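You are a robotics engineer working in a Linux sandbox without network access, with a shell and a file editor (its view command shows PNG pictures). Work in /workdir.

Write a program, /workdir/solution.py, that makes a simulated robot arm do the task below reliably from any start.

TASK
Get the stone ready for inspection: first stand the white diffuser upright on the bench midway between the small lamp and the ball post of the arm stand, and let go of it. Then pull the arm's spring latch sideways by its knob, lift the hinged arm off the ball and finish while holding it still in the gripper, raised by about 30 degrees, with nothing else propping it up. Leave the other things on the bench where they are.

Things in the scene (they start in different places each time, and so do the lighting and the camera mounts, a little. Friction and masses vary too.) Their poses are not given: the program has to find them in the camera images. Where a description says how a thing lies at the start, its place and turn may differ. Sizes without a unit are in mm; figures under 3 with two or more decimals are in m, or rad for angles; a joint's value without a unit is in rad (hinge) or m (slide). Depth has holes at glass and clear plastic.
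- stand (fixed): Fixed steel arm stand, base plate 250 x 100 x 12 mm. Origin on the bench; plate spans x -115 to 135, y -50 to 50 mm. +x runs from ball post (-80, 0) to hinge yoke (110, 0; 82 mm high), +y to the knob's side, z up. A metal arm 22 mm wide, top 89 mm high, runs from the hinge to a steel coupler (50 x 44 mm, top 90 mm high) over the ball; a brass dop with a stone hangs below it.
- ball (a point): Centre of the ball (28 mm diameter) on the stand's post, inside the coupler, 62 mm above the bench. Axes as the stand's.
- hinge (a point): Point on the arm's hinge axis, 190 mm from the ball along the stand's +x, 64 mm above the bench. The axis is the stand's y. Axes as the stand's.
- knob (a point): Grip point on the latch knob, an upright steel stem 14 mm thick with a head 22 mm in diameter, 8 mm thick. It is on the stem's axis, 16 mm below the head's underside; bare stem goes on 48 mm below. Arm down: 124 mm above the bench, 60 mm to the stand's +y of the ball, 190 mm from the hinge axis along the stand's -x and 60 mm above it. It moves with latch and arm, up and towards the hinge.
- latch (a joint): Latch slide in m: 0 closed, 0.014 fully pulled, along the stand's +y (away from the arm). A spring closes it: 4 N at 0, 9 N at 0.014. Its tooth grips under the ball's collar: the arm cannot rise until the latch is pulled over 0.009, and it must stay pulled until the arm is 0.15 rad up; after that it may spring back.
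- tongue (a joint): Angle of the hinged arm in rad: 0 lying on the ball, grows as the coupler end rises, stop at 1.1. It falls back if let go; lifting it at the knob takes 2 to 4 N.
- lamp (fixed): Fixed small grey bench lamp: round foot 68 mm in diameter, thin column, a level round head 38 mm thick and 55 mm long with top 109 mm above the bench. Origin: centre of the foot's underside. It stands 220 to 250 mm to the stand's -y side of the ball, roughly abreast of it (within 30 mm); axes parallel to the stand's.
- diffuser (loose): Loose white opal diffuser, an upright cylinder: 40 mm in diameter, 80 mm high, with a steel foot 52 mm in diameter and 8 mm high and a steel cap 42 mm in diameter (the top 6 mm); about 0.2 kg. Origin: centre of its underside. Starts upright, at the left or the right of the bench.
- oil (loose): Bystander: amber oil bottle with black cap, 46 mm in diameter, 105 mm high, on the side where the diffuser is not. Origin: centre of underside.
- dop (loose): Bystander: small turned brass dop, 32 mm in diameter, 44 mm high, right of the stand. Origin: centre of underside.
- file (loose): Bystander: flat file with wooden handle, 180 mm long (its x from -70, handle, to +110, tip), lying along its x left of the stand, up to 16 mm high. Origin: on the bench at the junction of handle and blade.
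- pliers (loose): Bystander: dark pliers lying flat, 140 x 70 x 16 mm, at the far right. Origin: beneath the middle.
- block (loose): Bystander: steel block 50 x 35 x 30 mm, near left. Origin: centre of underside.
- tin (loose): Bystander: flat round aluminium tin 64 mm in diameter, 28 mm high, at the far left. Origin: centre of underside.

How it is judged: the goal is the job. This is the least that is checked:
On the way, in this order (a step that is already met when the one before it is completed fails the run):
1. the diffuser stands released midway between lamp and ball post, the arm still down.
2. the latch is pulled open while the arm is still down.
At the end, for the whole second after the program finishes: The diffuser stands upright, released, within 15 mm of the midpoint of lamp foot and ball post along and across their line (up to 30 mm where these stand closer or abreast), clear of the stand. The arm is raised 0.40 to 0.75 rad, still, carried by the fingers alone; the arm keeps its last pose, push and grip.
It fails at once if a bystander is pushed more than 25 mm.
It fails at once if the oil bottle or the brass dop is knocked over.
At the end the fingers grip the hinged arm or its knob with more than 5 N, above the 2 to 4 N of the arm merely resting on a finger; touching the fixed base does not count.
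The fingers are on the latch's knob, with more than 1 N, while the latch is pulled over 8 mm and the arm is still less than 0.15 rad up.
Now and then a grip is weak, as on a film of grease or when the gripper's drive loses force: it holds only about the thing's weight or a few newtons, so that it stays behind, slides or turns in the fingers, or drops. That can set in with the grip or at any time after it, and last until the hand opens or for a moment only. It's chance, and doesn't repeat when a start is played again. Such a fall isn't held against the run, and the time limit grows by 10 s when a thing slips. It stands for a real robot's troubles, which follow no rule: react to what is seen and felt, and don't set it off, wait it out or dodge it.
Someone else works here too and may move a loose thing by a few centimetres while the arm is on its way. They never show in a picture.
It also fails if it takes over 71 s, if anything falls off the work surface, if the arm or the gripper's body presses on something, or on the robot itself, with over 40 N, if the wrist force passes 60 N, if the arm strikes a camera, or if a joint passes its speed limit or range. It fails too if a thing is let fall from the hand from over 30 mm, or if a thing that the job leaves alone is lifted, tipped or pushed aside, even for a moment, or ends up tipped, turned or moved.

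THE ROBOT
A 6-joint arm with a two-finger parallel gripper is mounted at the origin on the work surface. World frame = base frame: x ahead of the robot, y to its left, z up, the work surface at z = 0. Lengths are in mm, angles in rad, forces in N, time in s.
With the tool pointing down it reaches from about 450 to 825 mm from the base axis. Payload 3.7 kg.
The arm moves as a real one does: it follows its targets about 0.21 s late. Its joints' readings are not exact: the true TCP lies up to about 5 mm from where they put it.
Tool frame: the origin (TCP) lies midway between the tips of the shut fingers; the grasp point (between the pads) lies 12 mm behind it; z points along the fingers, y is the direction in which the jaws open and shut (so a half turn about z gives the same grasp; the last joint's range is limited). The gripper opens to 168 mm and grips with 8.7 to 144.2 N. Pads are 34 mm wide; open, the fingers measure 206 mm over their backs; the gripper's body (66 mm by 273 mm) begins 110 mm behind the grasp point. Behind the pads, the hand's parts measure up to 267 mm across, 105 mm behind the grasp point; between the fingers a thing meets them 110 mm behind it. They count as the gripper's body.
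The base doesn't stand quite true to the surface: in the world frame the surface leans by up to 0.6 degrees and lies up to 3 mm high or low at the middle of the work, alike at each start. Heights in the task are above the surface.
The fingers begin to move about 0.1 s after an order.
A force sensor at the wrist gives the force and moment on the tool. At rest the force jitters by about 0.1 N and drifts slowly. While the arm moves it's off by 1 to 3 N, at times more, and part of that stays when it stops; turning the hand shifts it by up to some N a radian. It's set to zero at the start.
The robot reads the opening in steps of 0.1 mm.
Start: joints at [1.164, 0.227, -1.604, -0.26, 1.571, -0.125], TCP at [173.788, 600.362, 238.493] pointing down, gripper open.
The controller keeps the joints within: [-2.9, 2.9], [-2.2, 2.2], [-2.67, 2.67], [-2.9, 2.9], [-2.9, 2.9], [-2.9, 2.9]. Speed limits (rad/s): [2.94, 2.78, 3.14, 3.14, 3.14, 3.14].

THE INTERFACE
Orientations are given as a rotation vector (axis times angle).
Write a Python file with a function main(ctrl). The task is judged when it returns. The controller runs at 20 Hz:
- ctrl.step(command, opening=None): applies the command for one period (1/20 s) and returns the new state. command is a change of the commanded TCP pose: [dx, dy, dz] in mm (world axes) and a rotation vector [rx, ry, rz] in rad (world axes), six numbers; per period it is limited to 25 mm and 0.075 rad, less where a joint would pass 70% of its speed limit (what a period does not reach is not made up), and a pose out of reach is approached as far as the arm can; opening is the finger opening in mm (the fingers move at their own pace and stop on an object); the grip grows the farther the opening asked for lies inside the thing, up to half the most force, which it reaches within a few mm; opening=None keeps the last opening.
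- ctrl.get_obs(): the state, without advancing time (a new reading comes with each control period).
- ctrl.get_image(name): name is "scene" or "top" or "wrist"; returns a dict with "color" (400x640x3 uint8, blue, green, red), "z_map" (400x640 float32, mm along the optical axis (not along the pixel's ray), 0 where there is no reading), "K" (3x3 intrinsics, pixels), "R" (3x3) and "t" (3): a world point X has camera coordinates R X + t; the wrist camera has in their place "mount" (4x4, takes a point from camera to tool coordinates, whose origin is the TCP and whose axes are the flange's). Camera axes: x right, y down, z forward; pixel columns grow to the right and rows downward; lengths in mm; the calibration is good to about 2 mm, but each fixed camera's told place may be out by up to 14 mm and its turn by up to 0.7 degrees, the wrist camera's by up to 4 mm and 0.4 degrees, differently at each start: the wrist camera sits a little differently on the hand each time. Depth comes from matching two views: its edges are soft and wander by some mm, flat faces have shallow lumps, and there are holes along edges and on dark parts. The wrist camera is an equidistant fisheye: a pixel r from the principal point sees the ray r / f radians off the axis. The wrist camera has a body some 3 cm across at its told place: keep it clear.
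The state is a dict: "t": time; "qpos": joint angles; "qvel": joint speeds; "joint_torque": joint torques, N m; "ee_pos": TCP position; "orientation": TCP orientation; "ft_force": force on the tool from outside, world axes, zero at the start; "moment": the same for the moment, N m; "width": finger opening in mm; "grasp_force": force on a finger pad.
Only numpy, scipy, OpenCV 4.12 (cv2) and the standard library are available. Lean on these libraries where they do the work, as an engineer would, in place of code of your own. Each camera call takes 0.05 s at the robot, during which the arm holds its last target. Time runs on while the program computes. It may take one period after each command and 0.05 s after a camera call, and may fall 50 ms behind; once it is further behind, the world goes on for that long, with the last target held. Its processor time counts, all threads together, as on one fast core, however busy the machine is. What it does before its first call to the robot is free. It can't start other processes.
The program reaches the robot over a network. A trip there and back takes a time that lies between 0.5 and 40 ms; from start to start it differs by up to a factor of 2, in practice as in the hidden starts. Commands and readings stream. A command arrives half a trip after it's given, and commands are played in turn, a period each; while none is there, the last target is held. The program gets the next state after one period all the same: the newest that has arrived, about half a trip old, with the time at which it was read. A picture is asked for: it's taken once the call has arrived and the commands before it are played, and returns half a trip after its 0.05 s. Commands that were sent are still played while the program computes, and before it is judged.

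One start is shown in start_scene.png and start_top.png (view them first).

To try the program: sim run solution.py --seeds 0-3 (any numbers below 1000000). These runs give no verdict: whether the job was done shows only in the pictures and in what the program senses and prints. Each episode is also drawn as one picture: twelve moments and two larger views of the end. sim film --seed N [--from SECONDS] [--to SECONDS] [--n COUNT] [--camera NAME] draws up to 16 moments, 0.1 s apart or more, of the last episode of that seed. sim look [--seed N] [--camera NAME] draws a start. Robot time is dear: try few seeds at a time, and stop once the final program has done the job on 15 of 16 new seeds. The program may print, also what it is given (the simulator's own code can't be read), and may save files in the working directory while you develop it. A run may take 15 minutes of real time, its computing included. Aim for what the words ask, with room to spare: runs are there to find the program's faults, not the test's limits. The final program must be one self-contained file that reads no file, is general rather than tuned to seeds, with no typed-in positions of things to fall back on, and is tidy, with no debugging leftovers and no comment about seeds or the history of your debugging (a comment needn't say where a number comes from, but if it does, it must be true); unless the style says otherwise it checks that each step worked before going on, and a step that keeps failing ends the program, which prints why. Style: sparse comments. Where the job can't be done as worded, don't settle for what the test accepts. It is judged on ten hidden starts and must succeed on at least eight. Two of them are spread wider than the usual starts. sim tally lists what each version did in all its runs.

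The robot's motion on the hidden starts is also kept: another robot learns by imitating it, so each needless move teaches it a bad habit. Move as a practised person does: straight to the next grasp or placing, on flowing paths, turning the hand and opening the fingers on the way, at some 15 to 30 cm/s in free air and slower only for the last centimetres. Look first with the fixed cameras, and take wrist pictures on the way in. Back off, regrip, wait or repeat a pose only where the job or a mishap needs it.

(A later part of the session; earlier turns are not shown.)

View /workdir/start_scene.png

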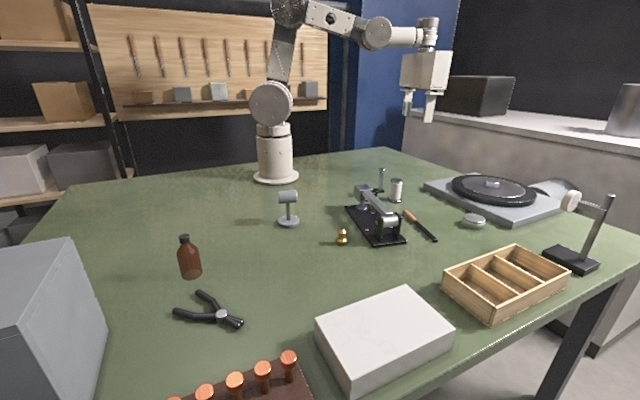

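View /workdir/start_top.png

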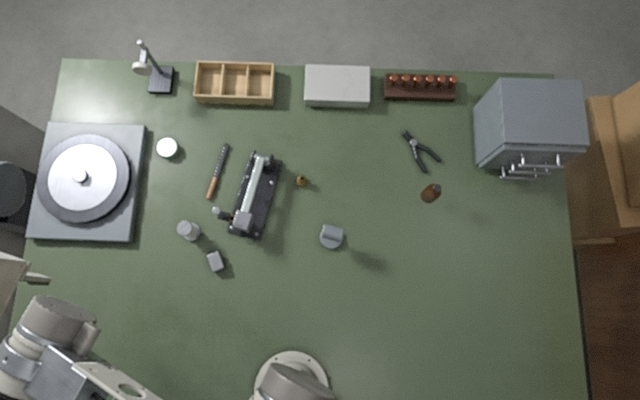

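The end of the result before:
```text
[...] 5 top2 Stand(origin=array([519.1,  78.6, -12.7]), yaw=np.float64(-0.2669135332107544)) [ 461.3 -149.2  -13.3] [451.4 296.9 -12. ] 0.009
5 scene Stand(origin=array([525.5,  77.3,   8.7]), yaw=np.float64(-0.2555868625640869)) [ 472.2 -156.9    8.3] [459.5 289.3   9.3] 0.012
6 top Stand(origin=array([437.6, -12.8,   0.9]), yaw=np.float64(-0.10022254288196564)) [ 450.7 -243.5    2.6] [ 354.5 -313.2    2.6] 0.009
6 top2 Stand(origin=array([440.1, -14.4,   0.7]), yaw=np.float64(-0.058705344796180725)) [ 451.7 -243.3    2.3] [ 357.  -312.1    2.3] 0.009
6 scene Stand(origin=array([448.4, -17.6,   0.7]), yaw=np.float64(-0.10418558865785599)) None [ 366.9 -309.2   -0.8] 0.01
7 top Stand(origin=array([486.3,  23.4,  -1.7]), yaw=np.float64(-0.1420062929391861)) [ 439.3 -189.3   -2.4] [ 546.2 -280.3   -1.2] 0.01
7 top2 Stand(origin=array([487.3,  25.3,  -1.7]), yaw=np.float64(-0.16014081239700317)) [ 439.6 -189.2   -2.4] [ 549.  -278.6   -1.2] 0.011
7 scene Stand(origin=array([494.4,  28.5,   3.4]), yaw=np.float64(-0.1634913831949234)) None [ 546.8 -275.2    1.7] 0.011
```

```bash
cd /workdir; sim run dev.py --seeds 2-3
```

```text
seed 2: ran (13.99 s)
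  peaks (forces smoothed over 0.04 s; joint_speed as a share of its limit): {'wrist_N': 29.43, 'joint_speed': 0.35}; upsets: ['diffuser was moved 19 mm at 2.1 s']
  printed:
    Stand(origin=array([487.1,  68.9,   8.3]), yaw=np.float64(-0.263611763715744)) [ 437.4 -153.1    7. ] [457.1 266.8   8.9] [-5.1  0.7  1. ]
      diffuser [449.4 262.3   2.4]
      diffuser [467.2 253.3   2.6]
    grip 39.12799999999999 72.21573114395142
      cap depth 43.238747
      fixtures Stand(origin=array([481.7,  63. ,   1.9]), yaw=np.float64(-0.25439709424972534)) [ 429.9 -157.6    1.4] 43.272278
    touched False [455.8 -47.3  34.4] [456.4 -47.1  38.3] [-0.3 -0.2 -2.4]
      fixtures None None None
      placed [457.1 -47.3   1.7] [455.8 -47.3   1.6]
      fixtures Stand(origin=array([476.9,  62.5,   2.9]), yaw=np.float64(-0.25608596205711365)) [ 428.3 -159.6    2.2] None
      angle -0.0007995750238583982
    grip 9.3667 13.870000000000001 70.43503822758794 [ 2.7  0.2 -4.8]
    angle 0.5172340513945615 13.870000000000001 [-14.6  -4.5  14. ]
    data/r571306864.pkl
seed 3: ran (15.92 s)
  peaks (forces smoothed over 0.04 s; joint_speed as a share of its limit): {'wrist_N': 34.59, 'joint_speed': 0.4}; upsets: ['diffuser was moved 25 mm at 3.7 s']
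  printed:
    Stand(origin=array([423.5, 104. ,   4.2]), yaw=np.float64(0.06399834156036377)) [ 411.6 -132.     5.6] [ 408.5 -454.6    7.4] [-2.3  0.2 -1.5]
      diffuser [ 401.4 -427.9   -0.8]
      diffuser [ 400.5 -428.8   -0.2]
    grip 39.12799999999999 72.2096049785614
      cap depth 44.17656
      fixtures Stand(origin=array([428. , 113. ,   0.7]), yaw=np.float64(0.04079112410545349)) [ 415.2 -124.3   -0.9] 44.122177
    touched False [421.6  -5.7  31.8] [422.3  -5.6  36.1] [ 0.2 -0.4 -2.3]
      fixtures None None None
      placed [424.1  -5.9   0.1] [421.6  -5.7  -0.1]
      fixtures Stand(origin=array([427.2, 114.9,  -0.3]), yaw=np.float64(0.03817133232951164)) [ 413.4 -122.9   -2.3] None
      angle 0.002297058511610217
    grip 11.85 13.578 69.05263820663095 [-4.  -6.   6.4]
    Stopped: force
    data/r569329665.pkl
seed 2 drawn, picture: /workdir/pics/film_11_2.png
seed 3 drawn, picture: /workdir/pics/film_11_3.png
2 run
```

```bash
cd /workdir; cat > lg.py <<'E'
import pickle,sys,numpy as np
from scipy.spatial.transform import Rotation as Ro
np.set_printoptions(precision=1,suppress=True,linewidth=200)
log,ims=pickle.load(open(sys.argv[1],'rb'));t0,t1=map(float,sys.argv[2:4]);k=int(sys.argv[4]) if len(sys.argv)>4 else 1
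p=np.array([173.7,600.17,237.97]);last=None
for i,(c,op,o) in enumerate(log):
    p=p+c[:3]
    if t0<=o['t']<=t1 and i%k==0:
        R=Ro.from_rotvec(o['orientation'])
        print('%.2f'%o['t'],p,o['ee_pos']-p,'v%.0f'%(np.linalg.norm(o['ee_pos']-last['ee_pos'])/max(o['t']-last['t'],1e-3) if last else 0),'Ftool',R.inv().apply(o['ft_force']),'M',R.inv().apply(o['moment']),op,'w%.1f g%.1f'%(o['width'],o['grasp_force']))
    last=o
E
python3 lg.py data/r571306864.pkl 6.3 14; echo; python3 lg.py data/r569329665.pkl 11 16
```

View /workdir/pics/film_11_2.png

```text
6.34 [455.8 -47.3  38.7] [-0.2  1.   6.9] v44 Ftool [-0.5 -0.2  2.8] M [-0.  0.  0.] 20 w39.0 g72.1
6.39 [455.8 -47.3  38. ] [0.1 0.8 6. ] v33 Ftool [-0.5  0.2  3. ] M [-0.  0. -0.] 20 w39.0 g72.1
6.44 [455.8 -47.3  37.3] [0.3 0.7 5.4] v25 Ftool [-0.2  0.   2.2] M [-0.  0.  0.] 20 w39.0 g72.1
6.49 [455.8 -47.3  36.6] [0.5 0.5 5.1] v21 Ftool [-0.3  0.3  2.1] M [-0.  0. -0.] 20 w39.0 g72.1
6.54 [455.8 -47.3  35.9] [0.6 0.4 5. ] v18 Ftool [0.1 0.4 2.1] M [-0.  0.  0.] 20 w39.0 g72.1
6.59 [455.8 -47.3  35.2] [0.7 0.3 4.8] v17 Ftool [-0.3  0.5  2.2] M [-0.  0. -0.] 20 w39.0 g72.1
6.64 [455.8 -47.3  34.5] [0.7 0.2 4.7] v17 Ftool [-0.6  0.5  2.3] M [-0.  0.  0.] 20 w39.0 g72.1
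6.69 [455.8 -47.3  34.4] [0.6 0.2 3.9] v17 Ftool [-0.3  0.3  2.4] M [-0.  0.  0.] 20 w39.0 g72.1
6.74 [455.8 -47.3  34.4] [1.1 0.  3.5] v13 Ftool [ -3.1   0.4 -16.3] M [ 0.2 -1.  -0. ] 70.0 w39.0 g72.1
6.79 [455.8 -47.3  34.4] [ 1.9 -0.2  3.5] v16 Ftool [ -4.4   0.3 -23.8] M [ 0.3 -1.4 -0. ] 70.0 w39.0 g72.1
6.84 [455.8 -47.3  34.4] [ 1.9 -0.2  3.1] v8 Ftool [-0.8  0.7  1.1] M [-0.1 -0.1  0. ] 70.0 w40.9 g0.0
6.89 [455.8 -47.3  34.4] [ 1.2 -0.   2.2] v23 Ftool [-0.4  0.3  0.1] M [-0. -0. -0.] 70.0 w46.4 g0.0
6.94 [455.8 -47.3  36.1] [ 0.7  0.1 -0.3] v19 Ftool [-0.2  0.1 -0.1] M [-0.  0.  0.] 70.0 w53.4 g0.0
6.99 [455.8 -47.3  39.6] [ 0.3  0.2 -4.2] v11 Ftool [-0.5  0.5  0.3] M [-0. -0.  0.] 70.0 w61.0 g0.0
7.04 [455.8 -47.3  44.9] [ 0.3  0.2 -9.4] v1 Ftool [ 0.3  0.3 -0.4] M [-0.   0.1  0. ] 70.0 w66.7 g0.0
7.09 [455.8 -47.3  51.9] [ -0.6   0.4 -16.4] v18 Ftool [0.1 0.3 0.6] M [-0.   0.1  0. ] 70.0 w68.9 g0.0
7.14 [455.8 -47.3  60.6] [ -1.9   0.8 -24.4] v32 Ftool [0.2 0.  1.5] M [-0. -0.  0.] 70.0 w69.6 g0.0
7.19 [455.8 -47.3  71.1] [ -2.7   1.  -32.3] v55 Ftool [-0.4  0.2  2. ] M [-0. -0.  0.] 70.0 w69.9 g0.0
7.24 [455.8 -47.3  83.4] [ -2.7   1.  -39.8] v94 Ftool [-0.1  0.7  1.3] M [-0.  0.  0.] 70.0 w69.9 g0.0
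7.29 [455.8 -47.3  97.4] [ -2.5   0.9 -47.3] v130 Ftool [-0.5  0.9  0.9] M [-0.  0. -0.] 70.0 w69.9 g0.0
7.34 [456.  -46.5 111.3] [ -2.4  -0.  -53.1] v164 Ftool [-1.5  0.4  1.8] M [-0.   0.1  0. ] 70.0 w69.9 g0.0
7.39 [456.5 -44.3 125.2] [ -2.6  -2.3 -56.9] v199 Ftool [-1.1  0.5  2.1] M [-0.  0. -0.] 70.0 w69.9 g0.0
7.44 [457.4 -40.4 138.6] [ -2.8  -6.3 -58.7] v233 Ftool [-0.2  1.5  1.1] M [-0.  0.  0.] 70.0 w69.9 g0.0
7.49 [458.9 -34.5 151.1] [ -3.3 -12.3 -58.2] v261 Ftool [0.5 0.9 0.7] M [-0.1  0.   0. ] 70.0 w69.9 g0.0
7.61 [460.9 -26.2 162.2] [ -1.9 -17.  -37.2] v278 Ftool [ 0.5  1.  -3.3] M [-0.  0.  0.] 70.0 w69.9 g0.0
7.66 [463.5 -15.8 171.1] [ -2.7 -25.  -34.3] v245 Ftool [ 1.5  0.7 -3.7] M [-0.1  0.1 -0. ] 70.0 w69.9 g0.0
7.71 [466.4  -3.7 177.6] [ -5.  -33.7 -32. ] v189 Ftool [-0.1  2.1 -0.9] M [-0.2  0.  -0. ] 70.0 w69.9 g0.0
7.76 [469.5   9.2 181.8] [ -8.  -41.8 -28.8] v177 Ftool [-1.8  2.5  0.8] M [-0.2 -0.   0. ] 70.0 w69.9 g0.0
7.81 [472.8  22.6 184.1] [-10.  -48.5 -23.7] v202 Ftool [-1.5  3.3 -0.6] M [-0.3 -0.   0. ] 70.0 w69.9 g0.0
7.86 [476.1  36.2 184.9] [-11.  -53.4 -17.1] v232 Ftool [-1.6  3.1 -1. ] M [-0.2  0.   0. ] 70.0 w69.9 g0.0
7.91 [479.4  49.8 184.6] [-11.4 -56.6 -10.3] v252 Ftool [-1.3  2.8 -2. ] M [-0.2  0.   0. ] 70.0 w69.9 g0.0
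7.96 [482.7  63.4 183.6] [-11.6 -58.5  -4.3] v262 Ftool [-0.8  1.4 -1.9] M [-0.1  0.   0. ] 70.0 w69.9 g0.0
8.01 [486.   76.8 181.5] [-11.8 -59.4   1.3] v268 Ftool [-0.6  0.7 -2.8] M [-0.1  0.   0. ] 70.0 w69.9 g0.0
8.06 [489.2  90.  178.1] [-11.9 -59.5   6.7] v271 Ftool [-0.7  0.6 -2.5] M [-0.  0.  0.] 70.0 w69.9 g0.0
8.11 [492.2 102.4 172.5] [-11.9 -58.6  12.8] v273 Ftool [ 1.5 -0.  -4. ] M [-0.  0.  0.] 70.0 w69.9 g0.0
8.16 [494.8 113.1 163.9] [-11.8 -55.9  20.4] v274 Ftool [-0.2  1.  -1.6] M [-0. -0. -0.] 70.0 w69.9 g0.0
8.21 [496.4 119.5 153.4] [-10.2 -49.1  28.9] v275 Ftool [-1.2  0.5 -1.2] M [ 0. -0.  0.] 70.0 w69.9 g0.0
8.26 [496.9 121.7 144. ] [ -7.5 -38.5  34.8] v272 Ftool [-0.2 -1.1 -1.5] M [ 0.1  0.  -0. ] 70.0 w69.9 g0.0
8.37 [495.9 121.9 137.4] [ -1.2 -16.2  27.4] v249 Ftool [-0.1 -2.4 -0.6] M [0.3 0.1 0. ] 70.0 w69.9 g0.0
8.42 [494.6 121.7 132. ] [ 0.6 -9.6 25.1] v202 Ftool [ 0.5 -1.6  1.1] M [ 0.3  0.  -0. ] 70.0 w69.9 g0.0
8.47 [493.5 121.6 127.6] [ 1.7 -5.4 22.8] v156 Ftool [ 0.9 -0.7  1.1] M [0.2 0.  0. ] 70.0 w69.9 g0.0
8.52 [492.8 121.5 124.1] [ 2.5 -3.  20.7] v120 Ftool [-0.1 -0.3  0.3] M [0.1 0.  0. ] 70.0 w69.9 g0.0
8.57 [492.4 121.5 121.4] [ 2.7 -1.7 18.6] v101 Ftool [ 0.2 -0.2  0.8] M [0.1 0.  0. ] 70.0 w69.9 g0.0
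8.62 [492.2 121.5 119.3] [ 2.4 -1.1 16.2] v91 Ftool [-0.4  0.3  1.2] M [0. 0. 0.] 70.0 w69.9 g0.0
8.67 [492.2 121.5 117.6] [ 1.8 -0.8 13.9] v82 Ftool [-0.2 -0.2  0.6] M [-0.  0.  0.] 70.0 w69.9 g0.0
8.72 [492.2 121.5 116.3] [ 1.3 -0.7 11.7] v71 Ftool [-0.1  0.3  1.1] M [-0.  0.  0.] 70.0 w69.9 g0.0
8.77 [492.2 121.5 115.3] [ 1.  -0.6  9.8] v59 Ftool [-0.4  0.4  0.8] M [-0.  0. -0.] 70.0 w69.9 g0.0
8.82 [492.2 121.5 114.9] [ 0.7 -0.5  7.7] v50 Ftool [-0.1  0.7  0.3] M [-0.  0.  0.] 70.0 w69.9 g0.0
8.87 [492.2 121.5 114.9] [ 0.6 -0.4  5.6] v41 Ftool [-0.4  0.3  0. ] M [-0.  0.  0.] 0 w69.9 g0.0
8.92 [492.2 121.5 114.9] [ 0.4 -0.3  3.9] v33 Ftool [-0.4  0.3  0.6] M [-0.  0. -0.] 0 w69.9 g0.0
8.97 [492.2 121.5 114.9] [ 0.3 -0.2  2.7] v25 Ftool [-0.4  0.4  0.7] M [-0.  0.  0.] 0 w68.2 g0.0
9.02 [492.2 121.5 114.9] [ 0.3 -0.1  2. ] v16 Ftool [-0.5  0.4  0.3] M [-0.  0.  0.] 0 w62.6 g0.0
9.07 [492.2 121.5 114.9] [ 0.3 -0.   1.6] v8 Ftool [-0.2  0.5  0.2] M [-0.  0.  0.] 0 w55.6 g0.0
9.12 [492.2 121.5 114.9] [0.4 0.1 1.4] v4 Ftool [-0.2  0.2 -0.1] M [-0.  0. -0.] 0 w48.0 g0.0
9.17 [492.2 121.5 114.9] [0.4 0.1 1.3] v2 Ftool [-0.2  0.4  0. ] M [ 0.  0. -0.] 0 w40.3 g0.0
9.22 [492.2 121.5 114.9] [0.4 0.2 1.3] v2 Ftool [-0.2  0.3  0.1] M [-0.  0.  0.] 0 w32.6 g0.0
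9.27 [492.2 121.5 114.9] [0.4 0.2 1.2] v2 Ftool [-0.2  0.4 -0. ] M [-0.  0.  0.] 0 w24.8 g0.0
9.32 [492.2 121.5 114.9] [0.3 0.2 1.1] v2 Ftool [-0.3  0.4 -0. ] M [-0.  0.  0.] 0 w16.9 g0.0
9.37 [492.2 121.5 114.9] [0.3 0.8 1. ] v11 Ftool [ 2.5 -0.9  4.8] M [0.8 0.7 0.2] 0 w13.9 g70.4
9.42 [492.3 121.6 114.9] [0.2 0.6 0.9] v2 Ftool [ 2.5 -1.8  1.5] M [1.1 0.7 0.2] 0 w13.9 g70.6
9.47 [492.5 122.1 114.9] [0.1 0.2 0.9] v1 Ftool [ 1.8 -2.   0.5] M [1.1 0.5 0.2] 0 w13.9 g70.6
9.52 [492.6 122.7 114.9] [-0.  -0.5  0.9] v0 Ftool [ 1.6 -1.9 -0.6] M [1.1 0.5 0.2] 0 w13.9 g70.6
9.57 [492.9 123.6 114.9] [-0.3 -1.3  0.8] v1 Ftool [ 2. -2. -2.] M [1.1 0.5 0.2] 0 w13.9 g70.5
9.62 [493.1 124.6 114.9] [-0.5 -2.3  0.8] v2 Ftool [ 2.2 -1.3 -4.2] M [1.  0.6 0.2] 0 w13.9 g70.6
9.67 [493.4 125.7 114.9] [-0.8 -3.3  0.7] v2 Ftool [ 1.2  0.6 -5.1] M [0.5 0.3 0.2] 0 w13.9 g70.6
9.72 [493.7 126.8 114.9] [-0.9 -4.4  0.6] v3 Ftool [-1.1  4.4 -5.8] M [-0.4 -0.4  0.2] 0 w13.9 g70.5
9.77 [494.  127.9 114.9] [-1.  -5.1  0.5] v9 Ftool [-3.1  5.2 -8.1] M [-0.6 -0.9  0.2] 0 w13.9 g70.4
9.82 [494.3 129.  114.9] [-1.1 -5.3  0.5] v18 Ftool [-4.2  5.5 -8.4] M [-0.7 -1.1  0.2] 0 w13.9 g70.4
9.87 [494.5 130.  114.9] [-1.1 -5.3  0.5] v20 Ftool [-4.3  5.5 -9.1] M [-0.8 -1.1  0.2] 0 w13.9 g70.4
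9.92 [494.8 130.9 114.9] [-1.  -5.2  0.5] v21 Ftool [-4.6  6.3 -9.3] M [-0.8 -1.2  0.2] 0 w13.9 g70.3
9.97 [494.9 131.5 114.9] [-0.9 -4.8  0.5] v20 Ftool [ -4.8   6.5 -10.2] M [-0.9 -1.3  0.2] 0 w13.9 g70.3
10.02 [495.  132.  114.9] [-0.8 -4.3  0.5] v20 Ftool [ -5.4   6.4 -10.6] M [-1.  -1.4  0.2] 0 w13.9 g70.3
10.07 [495.1 132.1 114.9] [-0.6 -3.6  0.5] v19 Ftool [ -5.4   7.  -11.2] M [-1.1 -1.4  0.2] 0 w13.9 g70.3
10.12 [495.1 132.1 114.9] [-0.4 -2.8  0.5] v16 Ftool [ -5.4   7.2 -10.8] M [-1.2 -1.5  0.2] 0 w13.9 g70.2
10.17 [495.1 132.1 114.9] [-0.2 -2.2  0.5] v13 Ftool [ -5.6   7.3 -11.5] M [-1.2 -1.5  0.2] 0 w13.9 g70.2
10.22 [495.1 132.1 114.9] [-0.1 -1.7  0.4] v9 Ftool [ -5.8   7.4 -11.6] M [-1.2 -1.6  0.2] 0 w13.9 g70.2
10.27 [495.1 132.1 115.1] [-0.1 -1.4  0.3] v6 Ftool [ -5.8   7.7 -11.5] M [-1.3 -1.6  0.2] 0 w13.9 g70.2
10.32 [495.3 132.1 115.6] [-0.2 -1.2 -0.3] v3 Ftool [ -5.7   7.6 -11.3] M [-1.3 -1.6  0.2] 0 w13.9 g70.2
10.37 [495.5 132.  116.5] [-0.4 -1.1 -1.1] v1 Ftool [ -5.6   7.7 -11.1] M [-1.3 -1.5  0.2] 0 w13.9 g70.2
10.42 [495.8 131.9 117.7] [-0.8 -1.  -2.3] v2 Ftool [-4.7  7.8 -9.4] M [-1.3 -1.2  0.2] 0 w13.9 g70.2
10.47 [496.2 131.8 119.1] [-1.3 -1.  -3.6] v4 Ftool [-2.3  7.7 -4.9] M [-1.2 -0.5  0.3] 0 w13.9 g69.7
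10.52 [496.7 131.7 120.9] [-2.  -1.  -5.2] v7 Ftool [0.9 7.1 2. ] M [-1.   0.4  0.4] 0 w13.9 g69.1
10.57 [497.2 131.6 122.9] [-2.7 -1.2 -6.9] v10 Ftool [3.1 7.4 4.3] M [-0.9  1.2  0.4] 0 w13.9 g68.5
10.62 [497.9 131.4 125.2] [-3.2 -1.1 -8.2] v19 Ftool [2.6 7.2 3.6] M [-0.9  1.   0.4] 0 w13.9 g68.2
10.67 [498.6 131.2 127.6] [-3.6 -0.9 -9.3] v27 Ftool [1.7 7.1 3.3] M [-0.9  0.8  0.4] 0 w13.9 g68.0
10.72 [499.5 131.  130.3] [ -4.   -0.8 -10.4] v33 Ftool [0.7 6.7 2.3] M [-0.9  0.6  0.4] 0 w13.9 g67.9
10.77 [500.4 130.7 133.1] [ -4.4  -0.6 -11.3] v39 Ftool [-0.1  7.3  2.1] M [-1.   0.4  0.4] 0 w13.9 g67.8
10.82 [501.5 130.4 136. ] [ -4.8  -0.4 -12.2] v44 Ftool [-1.1  7.9  1.3] M [-1.   0.2  0.4] 0 w13.9 g67.7
10.87 [502.7 130.1 139.1] [ -5.2  -0.2 -12.9] v49 Ftool [-2.4  7.9  1. ] M [-1.  -0.   0.4] 0 w13.9 g67.5
10.92 [503.9 129.8 142.3] [ -5.7   0.  -13.6] v53 Ftool [-3.6  7.6  0. ] M [-1.1 -0.3  0.4] 0 w13.9 g67.3
10.97 [505.3 129.5 145.6] [ -6.1   0.2 -14.2] v57 Ftool [-4.8  7.2  0.3] M [-1.1 -0.5  0.4] 0 w13.9 g67.2
11.02 [506.7 129.1 148.9] [ -6.5   0.4 -14.7] v60 Ftool [-6.1  7.6 -0.4] M [-1.1 -0.8  0.4] 0 w13.9 g67.0
11.07 [508.3 128.7 152.3] [ -7.    0.6 -15.1] v64 Ftool [-7.7  8.1 -1.4] M [-1.1 -1.1  0.4] 0 w13.9 g66.9
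11.12 [509.9 128.3 155.7] [ -7.4   0.8 -15.4] v67 Ftool [-9.3  7.7 -1.3] M [-1.2 -1.3  0.4] 0 w13.9 g66.7
11.17 [511.6 127.8 159. ] [ -7.8   1.  -15.6] v69 Ftool [-9.9  7.5 -1.8] M [-1.2 -1.6  0.4] 0 w13.9 g66.6
11.22 [513.4 127.3 162.4] [ -8.2   1.2 -15.7] v71 Ftool [-10.6   7.6  -2.9] M [-1.2 -1.8  0.5] 0 w13.9 g66.4
11.27 [515.2 126.9 165.8] [ -8.6   1.3 -15.7] v73 Ftool [-11.7   7.6  -2.3] M [-1.3 -2.   0.5] 0 w13.9 g66.3
11.32 [517.1 126.4 169. ] [ -8.9   1.5 -15.6] v75 Ftool [-13.2   8.1  -3. ] M [-1.3 -2.2  0.5] 0 w13.9 g66.2
11.37 [519.1 125.8 172.3] [ -9.2   1.6 -15.4] v76 Ftool [-13.5   8.8  -3.1] M [-1.3 -2.5  0.5] 0 w13.9 g66.1
11.42 [521.  125.3 175.4] [ -9.4   1.7 -15.1] v76 Ftool [-14.    7.7  -4.4] M [-1.3 -2.6  0.5] 0 w13.9 g66.0
11.47 [523.  124.8 178.4] [ -9.6   1.8 -14.8] v77 Ftool [-15.    7.9  -4.3] M [-1.4 -2.8  0.5] 0 w13.9 g66.0
11.52 [525.  124.3 181.3] [ -9.7   1.9 -14.4] v77 Ftool [-15.7   8.   -4. ] M [-1.4 -3.   0.5] 0 w13.9 g65.9
11.57 [527.  123.8 184.1] [ -9.8   1.9 -13.9] v76 Ftool [-16.5   8.1  -4.7] M [-1.4 -3.1  0.5] 0 w13.9 g65.8
11.62 [528.9 123.3 186.7] [ -9.8   2.  -13.4] v75 Ftool [-17.1   7.7  -4.6] M [-1.4 -3.3  0.5] 0 w13.9 g65.8
11.67 [530.8 122.8 189.2] [ -9.8   2.  -12.7] v74 Ftool [-18.    7.7  -4.8] M [-1.4 -3.4  0.5] 0 w13.9 g65.8
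11.72 [532.6 122.3 191.5] [ -9.6   1.9 -12.1] v72 Ftool [-18.9   7.3  -6.1] M [-1.4 -3.6  0.5] 0 w13.9 g65.7
11.77 [534.3 121.9 193.6] [ -9.4   1.9 -11.4] v70 Ftool [-19.8   7.6  -6.4] M [-1.4 -3.7  0.5] 0 w13.9 g65.7
11.82 [535.9 121.4 195.6] [ -9.1   1.8 -10.6] v67 Ftool [-20.1   8.4  -6.8] M [-1.4 -3.8  0.5] 0 w13.9 g65.6
11.87 [537.4 121.  197.4] [-8.8  1.8 -9.9] v64 Ftool [-20.3   8.6  -6.8] M [-1.5 -3.9  0.5] 0 w13.9 g65.5
11.92 [538.8 120.7 198.9] [-8.3  1.6 -9. ] v60 Ftool [-21.5   7.9  -7. ] M [-1.5 -4.1  0.5] 0 w13.9 g65.5
11.97 [540.  120.4 200.3] [-7.8  1.5 -8.2] v56 Ftool [-22.4   7.5  -7.6] M [-1.5 -4.2  0.5] 0 w13.9 g65.4
12.02 [541.  120.1 201.4] [-7.2  1.4 -7.3] v52 Ftool [-22.9   8.1  -7.1] M [-1.5 -4.3  0.5] 0 w13.9 g65.3
12.07 [541.8 119.9 202.3] [-6.6  1.2 -6.4] v47 Ftool [-23.2   7.9  -7.7] M [-1.5 -4.5  0.5] 0 w13.9 g65.2
12.12 [542.4 119.7 202.9] [-5.8  1.  -5.5] v42 Ftool [-23.7   8.   -7.5] M [-1.5 -4.7  0.5] 0 w13.9 g65.1
12.17 [542.8 119.6 203.3] [-5.   0.8 -4.5] v37 Ftool [-24.4   7.5  -7.8] M [-1.5 -4.8  0.5] 0 w13.9 g65.0
12.22 [542.9 119.6 203.5] [-4.2  0.6 -3.5] v31 Ftool [-25.2   8.2  -9.1] M [-1.6 -5.   0.5] 0 w13.9 g64.9
12.27 [542.9 119.6 203.5] [-3.3  0.4 -2.6] v25 Ftool [-26.1   8.5  -9.4] M [-1.6 -5.2  0.5] 0 w13.9 g64.7
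12.32 [542.9 119.6 203.5] [-2.7  0.2 -2. ] v18 Ftool [-27.1   8.2  -9.5] M [-1.6 -5.3  0.5] 0 w13.9 g64.6
12.37 [542.9 119.6 203.5] [-2.3  0.1 -1.5] v12 Ftool [-27.    8.   -9.1] M [-1.6 -5.2  0.5] 0 w13.9 g64.6
12.42 [542.9 119.6 203.5] [-2.1  0.  -1.1] v9 Ftool [-25.5   8.   -8.7] M [-1.5 -4.8  0.5] 0 w13.9 g64.7
12.47 [542.9 119.6 203.5] [-1.9 -0.1 -0.8] v8 Ftool [-23.2   8.4  -7.8] M [-1.5 -4.3  0.5] 0 w13.9 g65.0
12.52 [542.9 119.6 203.5] [-1.8 -0.2 -0.5] v7 Ftool [-20.9   8.3  -6.9] M [-1.5 -3.7  0.5] 0 w13.9 g65.3
12.57 [542.9 119.6 203.5] [-1.6 -0.2 -0.3] v5 Ftool [-19.4   8.   -6.2] M [-1.5 -3.3  0.5] 0 w13.9 g65.5
12.62 [542.9 119.6 203.5] [-1.6 -0.3 -0.1] v3 Ftool [-18.6   8.1  -5.9] M [-1.5 -3.1  0.5] 0 w13.9 g65.7

11.00 [425.  175.7 122. ] [ 0.4 -4.7 24. ] v117 Ftool [ 0.9 -0.3  0.3] M [0.1 0.  0. ] 70.0 w69.9 g0.0
11.05 [424.9 175.9 118.9] [ 0.7 -3.  21.9] v109 Ftool [-0.  -0.4 -0.3] M [0. 0. 0.] 70.0 w69.9 g0.0
11.10 [424.9 175.9 116.6] [ 0.7 -1.9 19. ] v108 Ftool [ 0.3 -0.2  0.5] M [0. 0. 0.] 70.0 w69.9 g0.0
11.15 [424.9 175.9 114.8] [ 0.4 -1.2 15.7] v102 Ftool [0.1 0.3 1.2] M [0. 0. 0.] 70.0 w69.9 g0.0
11.20 [424.9 175.9 113.4] [ 0.1 -0.7 12.7] v89 Ftool [ 0.2 -0.6  0.8] M [0. 0. 0.] 70.0 w69.9 g0.0
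11.25 [424.9 175.9 112.3] [-0.  -0.4 10.2] v72 Ftool [-0.4 -0.3  1. ] M [0. 0. 0.] 70.0 w69.9 g0.0
11.30 [424.9 175.9 111.7] [-0.  -0.2  8. ] v56 Ftool [-0.2  0.4  1.4] M [-0.  0.  0.] 70.0 w69.9 g0.0
11.35 [424.9 175.9 111.7] [ 0.1 -0.1  5.9] v43 Ftool [0.  0.1 0.5] M [-0.  0.  0.] 0 w69.9 g0.0
11.40 [424.9 175.9 111.7] [ 0.2 -0.   4.3] v33 Ftool [0.  0.2 1. ] M [-0.  0.  0.] 0 w69.9 g0.0
11.45 [424.9 175.9 111.7] [0.2 0.  3.1] v24 Ftool [-0.4  0.2  0.6] M [-0.  0.  0.] 0 w68.2 g0.0
11.50 [424.9 175.9 111.7] [0.3 0.  2.3] v16 Ftool [-0.1  0.2  0.7] M [-0.  0. -0.] 0 w62.6 g0.0
11.55 [424.9 175.9 111.7] [0.3 0.1 1.9] v9 Ftool [-0.1  0.4  0.4] M [-0.  0.  0.] 0 w55.6 g0.0
11.60 [424.9 175.9 111.7] [0.4 0.1 1.6] v5 Ftool [-0.   0.5  0.4] M [-0.  0. -0.] 0 w48.0 g0.0
11.65 [424.9 175.9 111.7] [0.5 0.2 1.5] v3 Ftool [0.  0.4 0.3] M [-0. -0. -0.] 0 w40.3 g0.0
11.70 [424.9 175.9 111.7] [0.5 0.2 1.4] v2 Ftool [-0.1  0.4  0.2] M [-0.  0.  0.] 0 w32.6 g0.0
11.75 [424.9 175.9 111.7] [0.4 0.2 1.3] v3 Ftool [-0.1  0.4  0.4] M [-0.  0.  0.] 0 w24.8 g0.0
11.80 [424.9 175.9 111.7] [ 0.4 -0.1  1.1] v7 Ftool [0.1 5.6 0.8] M [-1.3  0.1 -0. ] 0 w16.9 g1.9
11.85 [424.9 175.9 111.7] [ 0.6 -0.9  1.1] v17 Ftool [-4.2  5.9 -6.4] M [-1.9 -1.2  0.2] 0 w13.6 g69.1
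11.90 [424.9 176.  111.7] [ 0.6 -1.1  1. ] v1 Ftool [-4.7  5.3 -7.7] M [-1.9 -1.3  0.2] 0 w13.6 g69.0
11.95 [424.9 176.5 111.7] [ 0.7 -1.5  1. ] v0 Ftool [-5.   5.1 -7.5] M [-1.8 -1.4  0.2] 0 w13.6 g69.0
12.00 [424.8 177.2 111.7] [ 0.7 -2.2  1. ] v0 Ftool [-5.   5.1 -7.6] M [-1.9 -1.4  0.2] 0 w13.6 g69.0
12.05 [424.8 178.1 111.7] [ 0.7 -3.1  1. ] v1 Ftool [-4.8  5.4 -8. ] M [-1.9 -1.3  0.1] 0 w13.6 g69.1
12.10 [424.8 179.1 111.7] [ 0.7 -3.9  1. ] v4 Ftool [-4.4  5.5 -9.4] M [-1.9 -1.2  0.1] 0 w13.6 g69.1
12.15 [424.7 180.2 111.7] [ 0.7 -4.7  1. ] v7 Ftool [ -3.3   5.5 -11.2] M [-2.  -0.9  0.1] 0 w13.6 g69.1
12.20 [424.7 181.4 111.7] [ 0.7 -5.4  1. ] v10 Ftool [ -3.4   5.9 -11.4] M [-2.  -0.9  0.1] 0 w13.6 g69.1
12.25 [424.6 182.6 111.7] [ 0.7 -5.8  1. ] v14 Ftool [ -3.2   6.  -11.5] M [-2.1 -0.9  0.1] 0 w13.6 g69.1
12.30 [424.6 183.7 111.7] [ 0.8 -6.1  0.9] v17 Ftool [ -3.6   6.2 -11.6] M [-2.2 -1.   0.1] 0 w13.6 g69.1
12.35 [424.6 184.7 111.7] [ 0.8 -6.2  0.9] v19 Ftool [ -3.6   6.5 -11.8] M [-2.2 -1.1  0.1] 0 w13.6 g69.1
12.40 [424.5 185.6 111.7] [ 0.8 -6.   0.9] v20 Ftool [ -4.    6.9 -12.6] M [-2.3 -1.2  0.1] 0 w13.7 g69.1
12.45 [424.5 186.3 111.7] [ 0.7 -5.7  0.9] v20 Ftool [ -4.2   7.3 -12.6] M [-2.4 -1.3  0.1] 0 w13.7 g69.1
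12.50 [424.5 186.7 111.7] [ 0.7 -5.2  0.9] v20 Ftool [ -4.4   7.6 -13.1] M [-2.5 -1.3  0.1] 0 w13.7 g69.1
12.55 [424.5 186.9 111.7] [ 0.7 -4.4  0.9] v18 Ftool [ -4.9   7.9 -13.5] M [-2.6 -1.4  0.1] 0 w13.7 g69.0
12.60 [424.5 186.9 111.7] [ 0.7 -3.6  0.9] v16 Ftool [ -5.    8.  -13.8] M [-2.6 -1.5  0.1] 0 w13.7 g69.0
12.65 [424.5 186.9 111.7] [ 0.6 -3.   0.9] v13 Ftool [ -5.2   8.3 -14.1] M [-2.7 -1.5  0.2] 0 w13.7 g69.0
12.70 [424.5 186.9 111.7] [ 0.6 -2.5  0.9] v9 Ftool [ -5.4   8.2 -14.1] M [-2.7 -1.5  0.2] 0 w13.7 g69.0
12.75 [424.5 186.9 111.9] [ 0.6 -2.3  0.7] v6 Ftool [ -5.4   8.8 -14.2] M [-2.8 -1.6  0.1] 0 w13.7 g69.0
12.80 [424.7 186.9 112.4] [ 0.4 -2.1  0.1] v3 Ftool [ -5.7   8.7 -13.9] M [-2.8 -1.6  0.1] 0 w13.7 g69.0
12.85 [424.9 186.9 113.3] [ 0.3 -2.  -0.7] v3 Ftool [ -7.    8.7 -12. ] M [-2.7 -2.   0.1] 0 w13.7 g69.0
12.90 [425.2 186.9 114.5] [-0.1 -2.  -1.9] v1 Ftool [ -5.3   8.7 -10.9] M [-2.7 -1.5  0.1] 0 w13.6 g69.2
12.95 [425.6 186.9 116. ] [-0.6 -2.1 -3.2] v3 Ftool [-2.1  8.5 -5.3] M [-2.6 -0.5  0.1] 0 w13.6 g69.5
13.00 [426.1 186.9 117.7] [-1.3 -2.2 -4.8] v6 Ftool [2.8 8.3 3.4] M [-2.3  1.2  0. ] 0 w13.6 g70.1
13.05 [426.7 187.  119.7] [-1.8 -2.3 -6.2] v13 Ftool [4.2 8.7 3. ] M [-2.3  1.6 -0. ] 0 w13.6 g70.3
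13.10 [427.4 187.  122. ] [-2.2 -2.2 -7.4] v21 Ftool [3.1 8.6 2.6] M [-2.2  1.4 -0. ] 0 w13.6 g70.4
13.15 [428.1 187.  124.4] [-2.7 -2.2 -8.5] v27 Ftool [2.7 8.6 2.3] M [-2.3  1.2 -0. ] 0 w13.6 g70.5
13.20 [429.  187.1 127.1] [-3.1 -2.2 -9.6] v33 Ftool [1.  8.4 1.8] M [-2.3  0.9 -0. ] 0 w13.6 g70.5
13.25 [430.  187.1 129.9] [ -3.6  -2.1 -10.6] v38 Ftool [-0.5  8.9  1.5] M [-2.3  0.6  0. ] 0 w13.6 g70.5
13.30 [431.1 187.1 132.8] [ -4.   -2.1 -11.5] v43 Ftool [-2.1  9.2  1. ] M [-2.4  0.3  0. ] 0 w13.6 g70.6
13.35 [432.3 187.2 135.9] [ -4.5  -2.1 -12.3] v48 Ftool [-3.   9.1 -0.7] M [-2.4 -0.   0. ] 0 w13.6 g70.6
13.40 [433.6 187.2 139.1] [ -5.   -2.1 -13. ] v52 Ftool [-4.8  9.  -0.8] M [-2.4 -0.4  0. ] 0 w13.6 g70.6
13.45 [435.  187.3 142.4] [ -5.5  -2.  -13.6] v56 Ftool [-5.5  8.8 -1.1] M [-2.5 -0.8  0. ] 0 w13.6 g70.7
13.50 [436.5 187.3 145.7] [ -6.   -2.  -14.2] v59 Ftool [-6.6  7.9 -1.3] M [-2.5 -1.1  0.1] 0 w13.6 g70.7
13.55 [438.1 187.4 149.1] [ -6.5  -2.  -14.6] v63 Ftool [-9.4  9.3 -1. ] M [-2.6 -1.5  0.1] 0 w13.6 g70.8
13.60 [439.7 187.5 152.5] [ -7.   -1.9 -14.9] v66 Ftool [-10.2   9.3  -1.1] M [-2.6 -1.8  0.1] 0 w13.6 g70.8
13.65 [441.5 187.5 155.9] [ -7.5  -1.9 -15.2] v68 Ftool [-11.2   8.9  -2.8] M [-2.6 -2.2  0.1] 0 w13.6 g70.8
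13.70 [443.4 187.6 159.2] [ -8.   -1.9 -15.3] v71 Ftool [-13.6   8.9  -3.3] M [-2.6 -2.4  0.1] 0 w13.6 g70.8
13.75 [445.3 187.7 162.6] [ -8.4  -1.9 -15.3] v72 Ftool [-15.    9.7  -4.8] M [-2.7 -2.8  0.1] 0 w13.6 g70.8
13.80 [447.2 187.7 165.9] [ -8.8  -1.9 -15.3] v74 Ftool [-16.2   9.4  -4.8] M [-2.7 -3.   0.1] 0 w13.6 g71.2
13.85 [449.2 187.8 169.1] [ -9.1  -1.9 -15.1] v75 Ftool [-16.8   9.8  -4.3] M [-2.7 -3.3  0.1] 0 w13.6 g71.2
13.90 [451.3 187.9 172.2] [ -9.4  -1.8 -14.9] v76 Ftool [-17.7   9.3  -4.7] M [-2.8 -3.5  0.1] 0 w13.7 g71.2
13.95 [453.3 188.  175.2] [ -9.7  -1.8 -14.6] v76 Ftool [-19.1   8.9  -5.4] M [-2.8 -3.8  0.1] 0 w13.7 g71.1
14.00 [455.4 188.1 178.1] [ -9.8  -1.8 -14.2] v76 Ftool [-20.3   8.5  -5.8] M [-2.8 -4.   0.1] 0 w13.7 g71.1
14.05 [457.4 188.1 180.9] [ -9.9  -1.8 -13.7] v75 Ftool [-22.2   8.3  -6.1] M [-2.8 -4.2  0.2] 0 w13.7 g71.1
14.10 [459.4 188.2 183.5] [-10.   -1.8 -13.2] v74 Ftool [-22.2   8.6  -5.8] M [-2.8 -4.4  0.2] 0 w13.7 g71.1
14.15 [461.3 188.3 186. ] [ -9.9  -1.8 -12.6] v73 Ftool [-23.2   9.2  -6.4] M [-2.8 -4.5  0.2] 0 w13.7 g71.0
14.20 [463.2 188.4 188.3] [ -9.8  -1.8 -11.9] v71 Ftool [-22.8   8.9  -5.8] M [-2.9 -4.7  0.2] 0 w13.7 g71.0
14.25 [465.  188.4 190.5] [ -9.7  -1.8 -11.2] v69 Ftool [-23.7   9.   -6.3] M [-2.9 -4.8  0.2] 0 w13.7 g71.0
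14.30 [466.7 188.5 192.4] [ -9.4  -1.8 -10.5] v66 Ftool [-23.7   8.5  -7.2] M [-2.9 -5.   0.2] 0 w13.7 g71.0
14.35 [468.2 188.5 194.2] [-9.  -1.8 -9.7] v63 Ftool [-24.2   9.   -7.2] M [-2.9 -5.1  0.2] 0 w13.7 g71.0
14.40 [469.6 188.6 195.7] [-8.6 -1.8 -8.9] v60 Ftool [-25.4   9.1  -7.5] M [-2.9 -5.3  0.2] 0 w13.7 g71.0
14.45 [470.9 188.7 197.1] [-8.1 -1.7 -8.1] v56 Ftool [-25.9   8.6  -7.4] M [-2.9 -5.4  0.2] 0 w13.7 g71.2
14.50 [471.9 188.7 198.2] [-7.5 -1.7 -7.2] v52 Ftool [-26.6   8.7  -7.8] M [-2.9 -5.6  0.2] 0 w13.7 g71.2
14.55 [472.7 188.7 199.1] [-6.8 -1.7 -6.3] v47 Ftool [-27.3   9.   -8.1] M [-3.  -5.7  0.2] 0 w13.7 g71.2
14.60 [473.4 188.7 199.7] [-6.  -1.7 -5.3] v42 Ftool [-28.    9.5  -8.4] M [-3.  -5.9  0.2] 0 w13.7 g71.3
```

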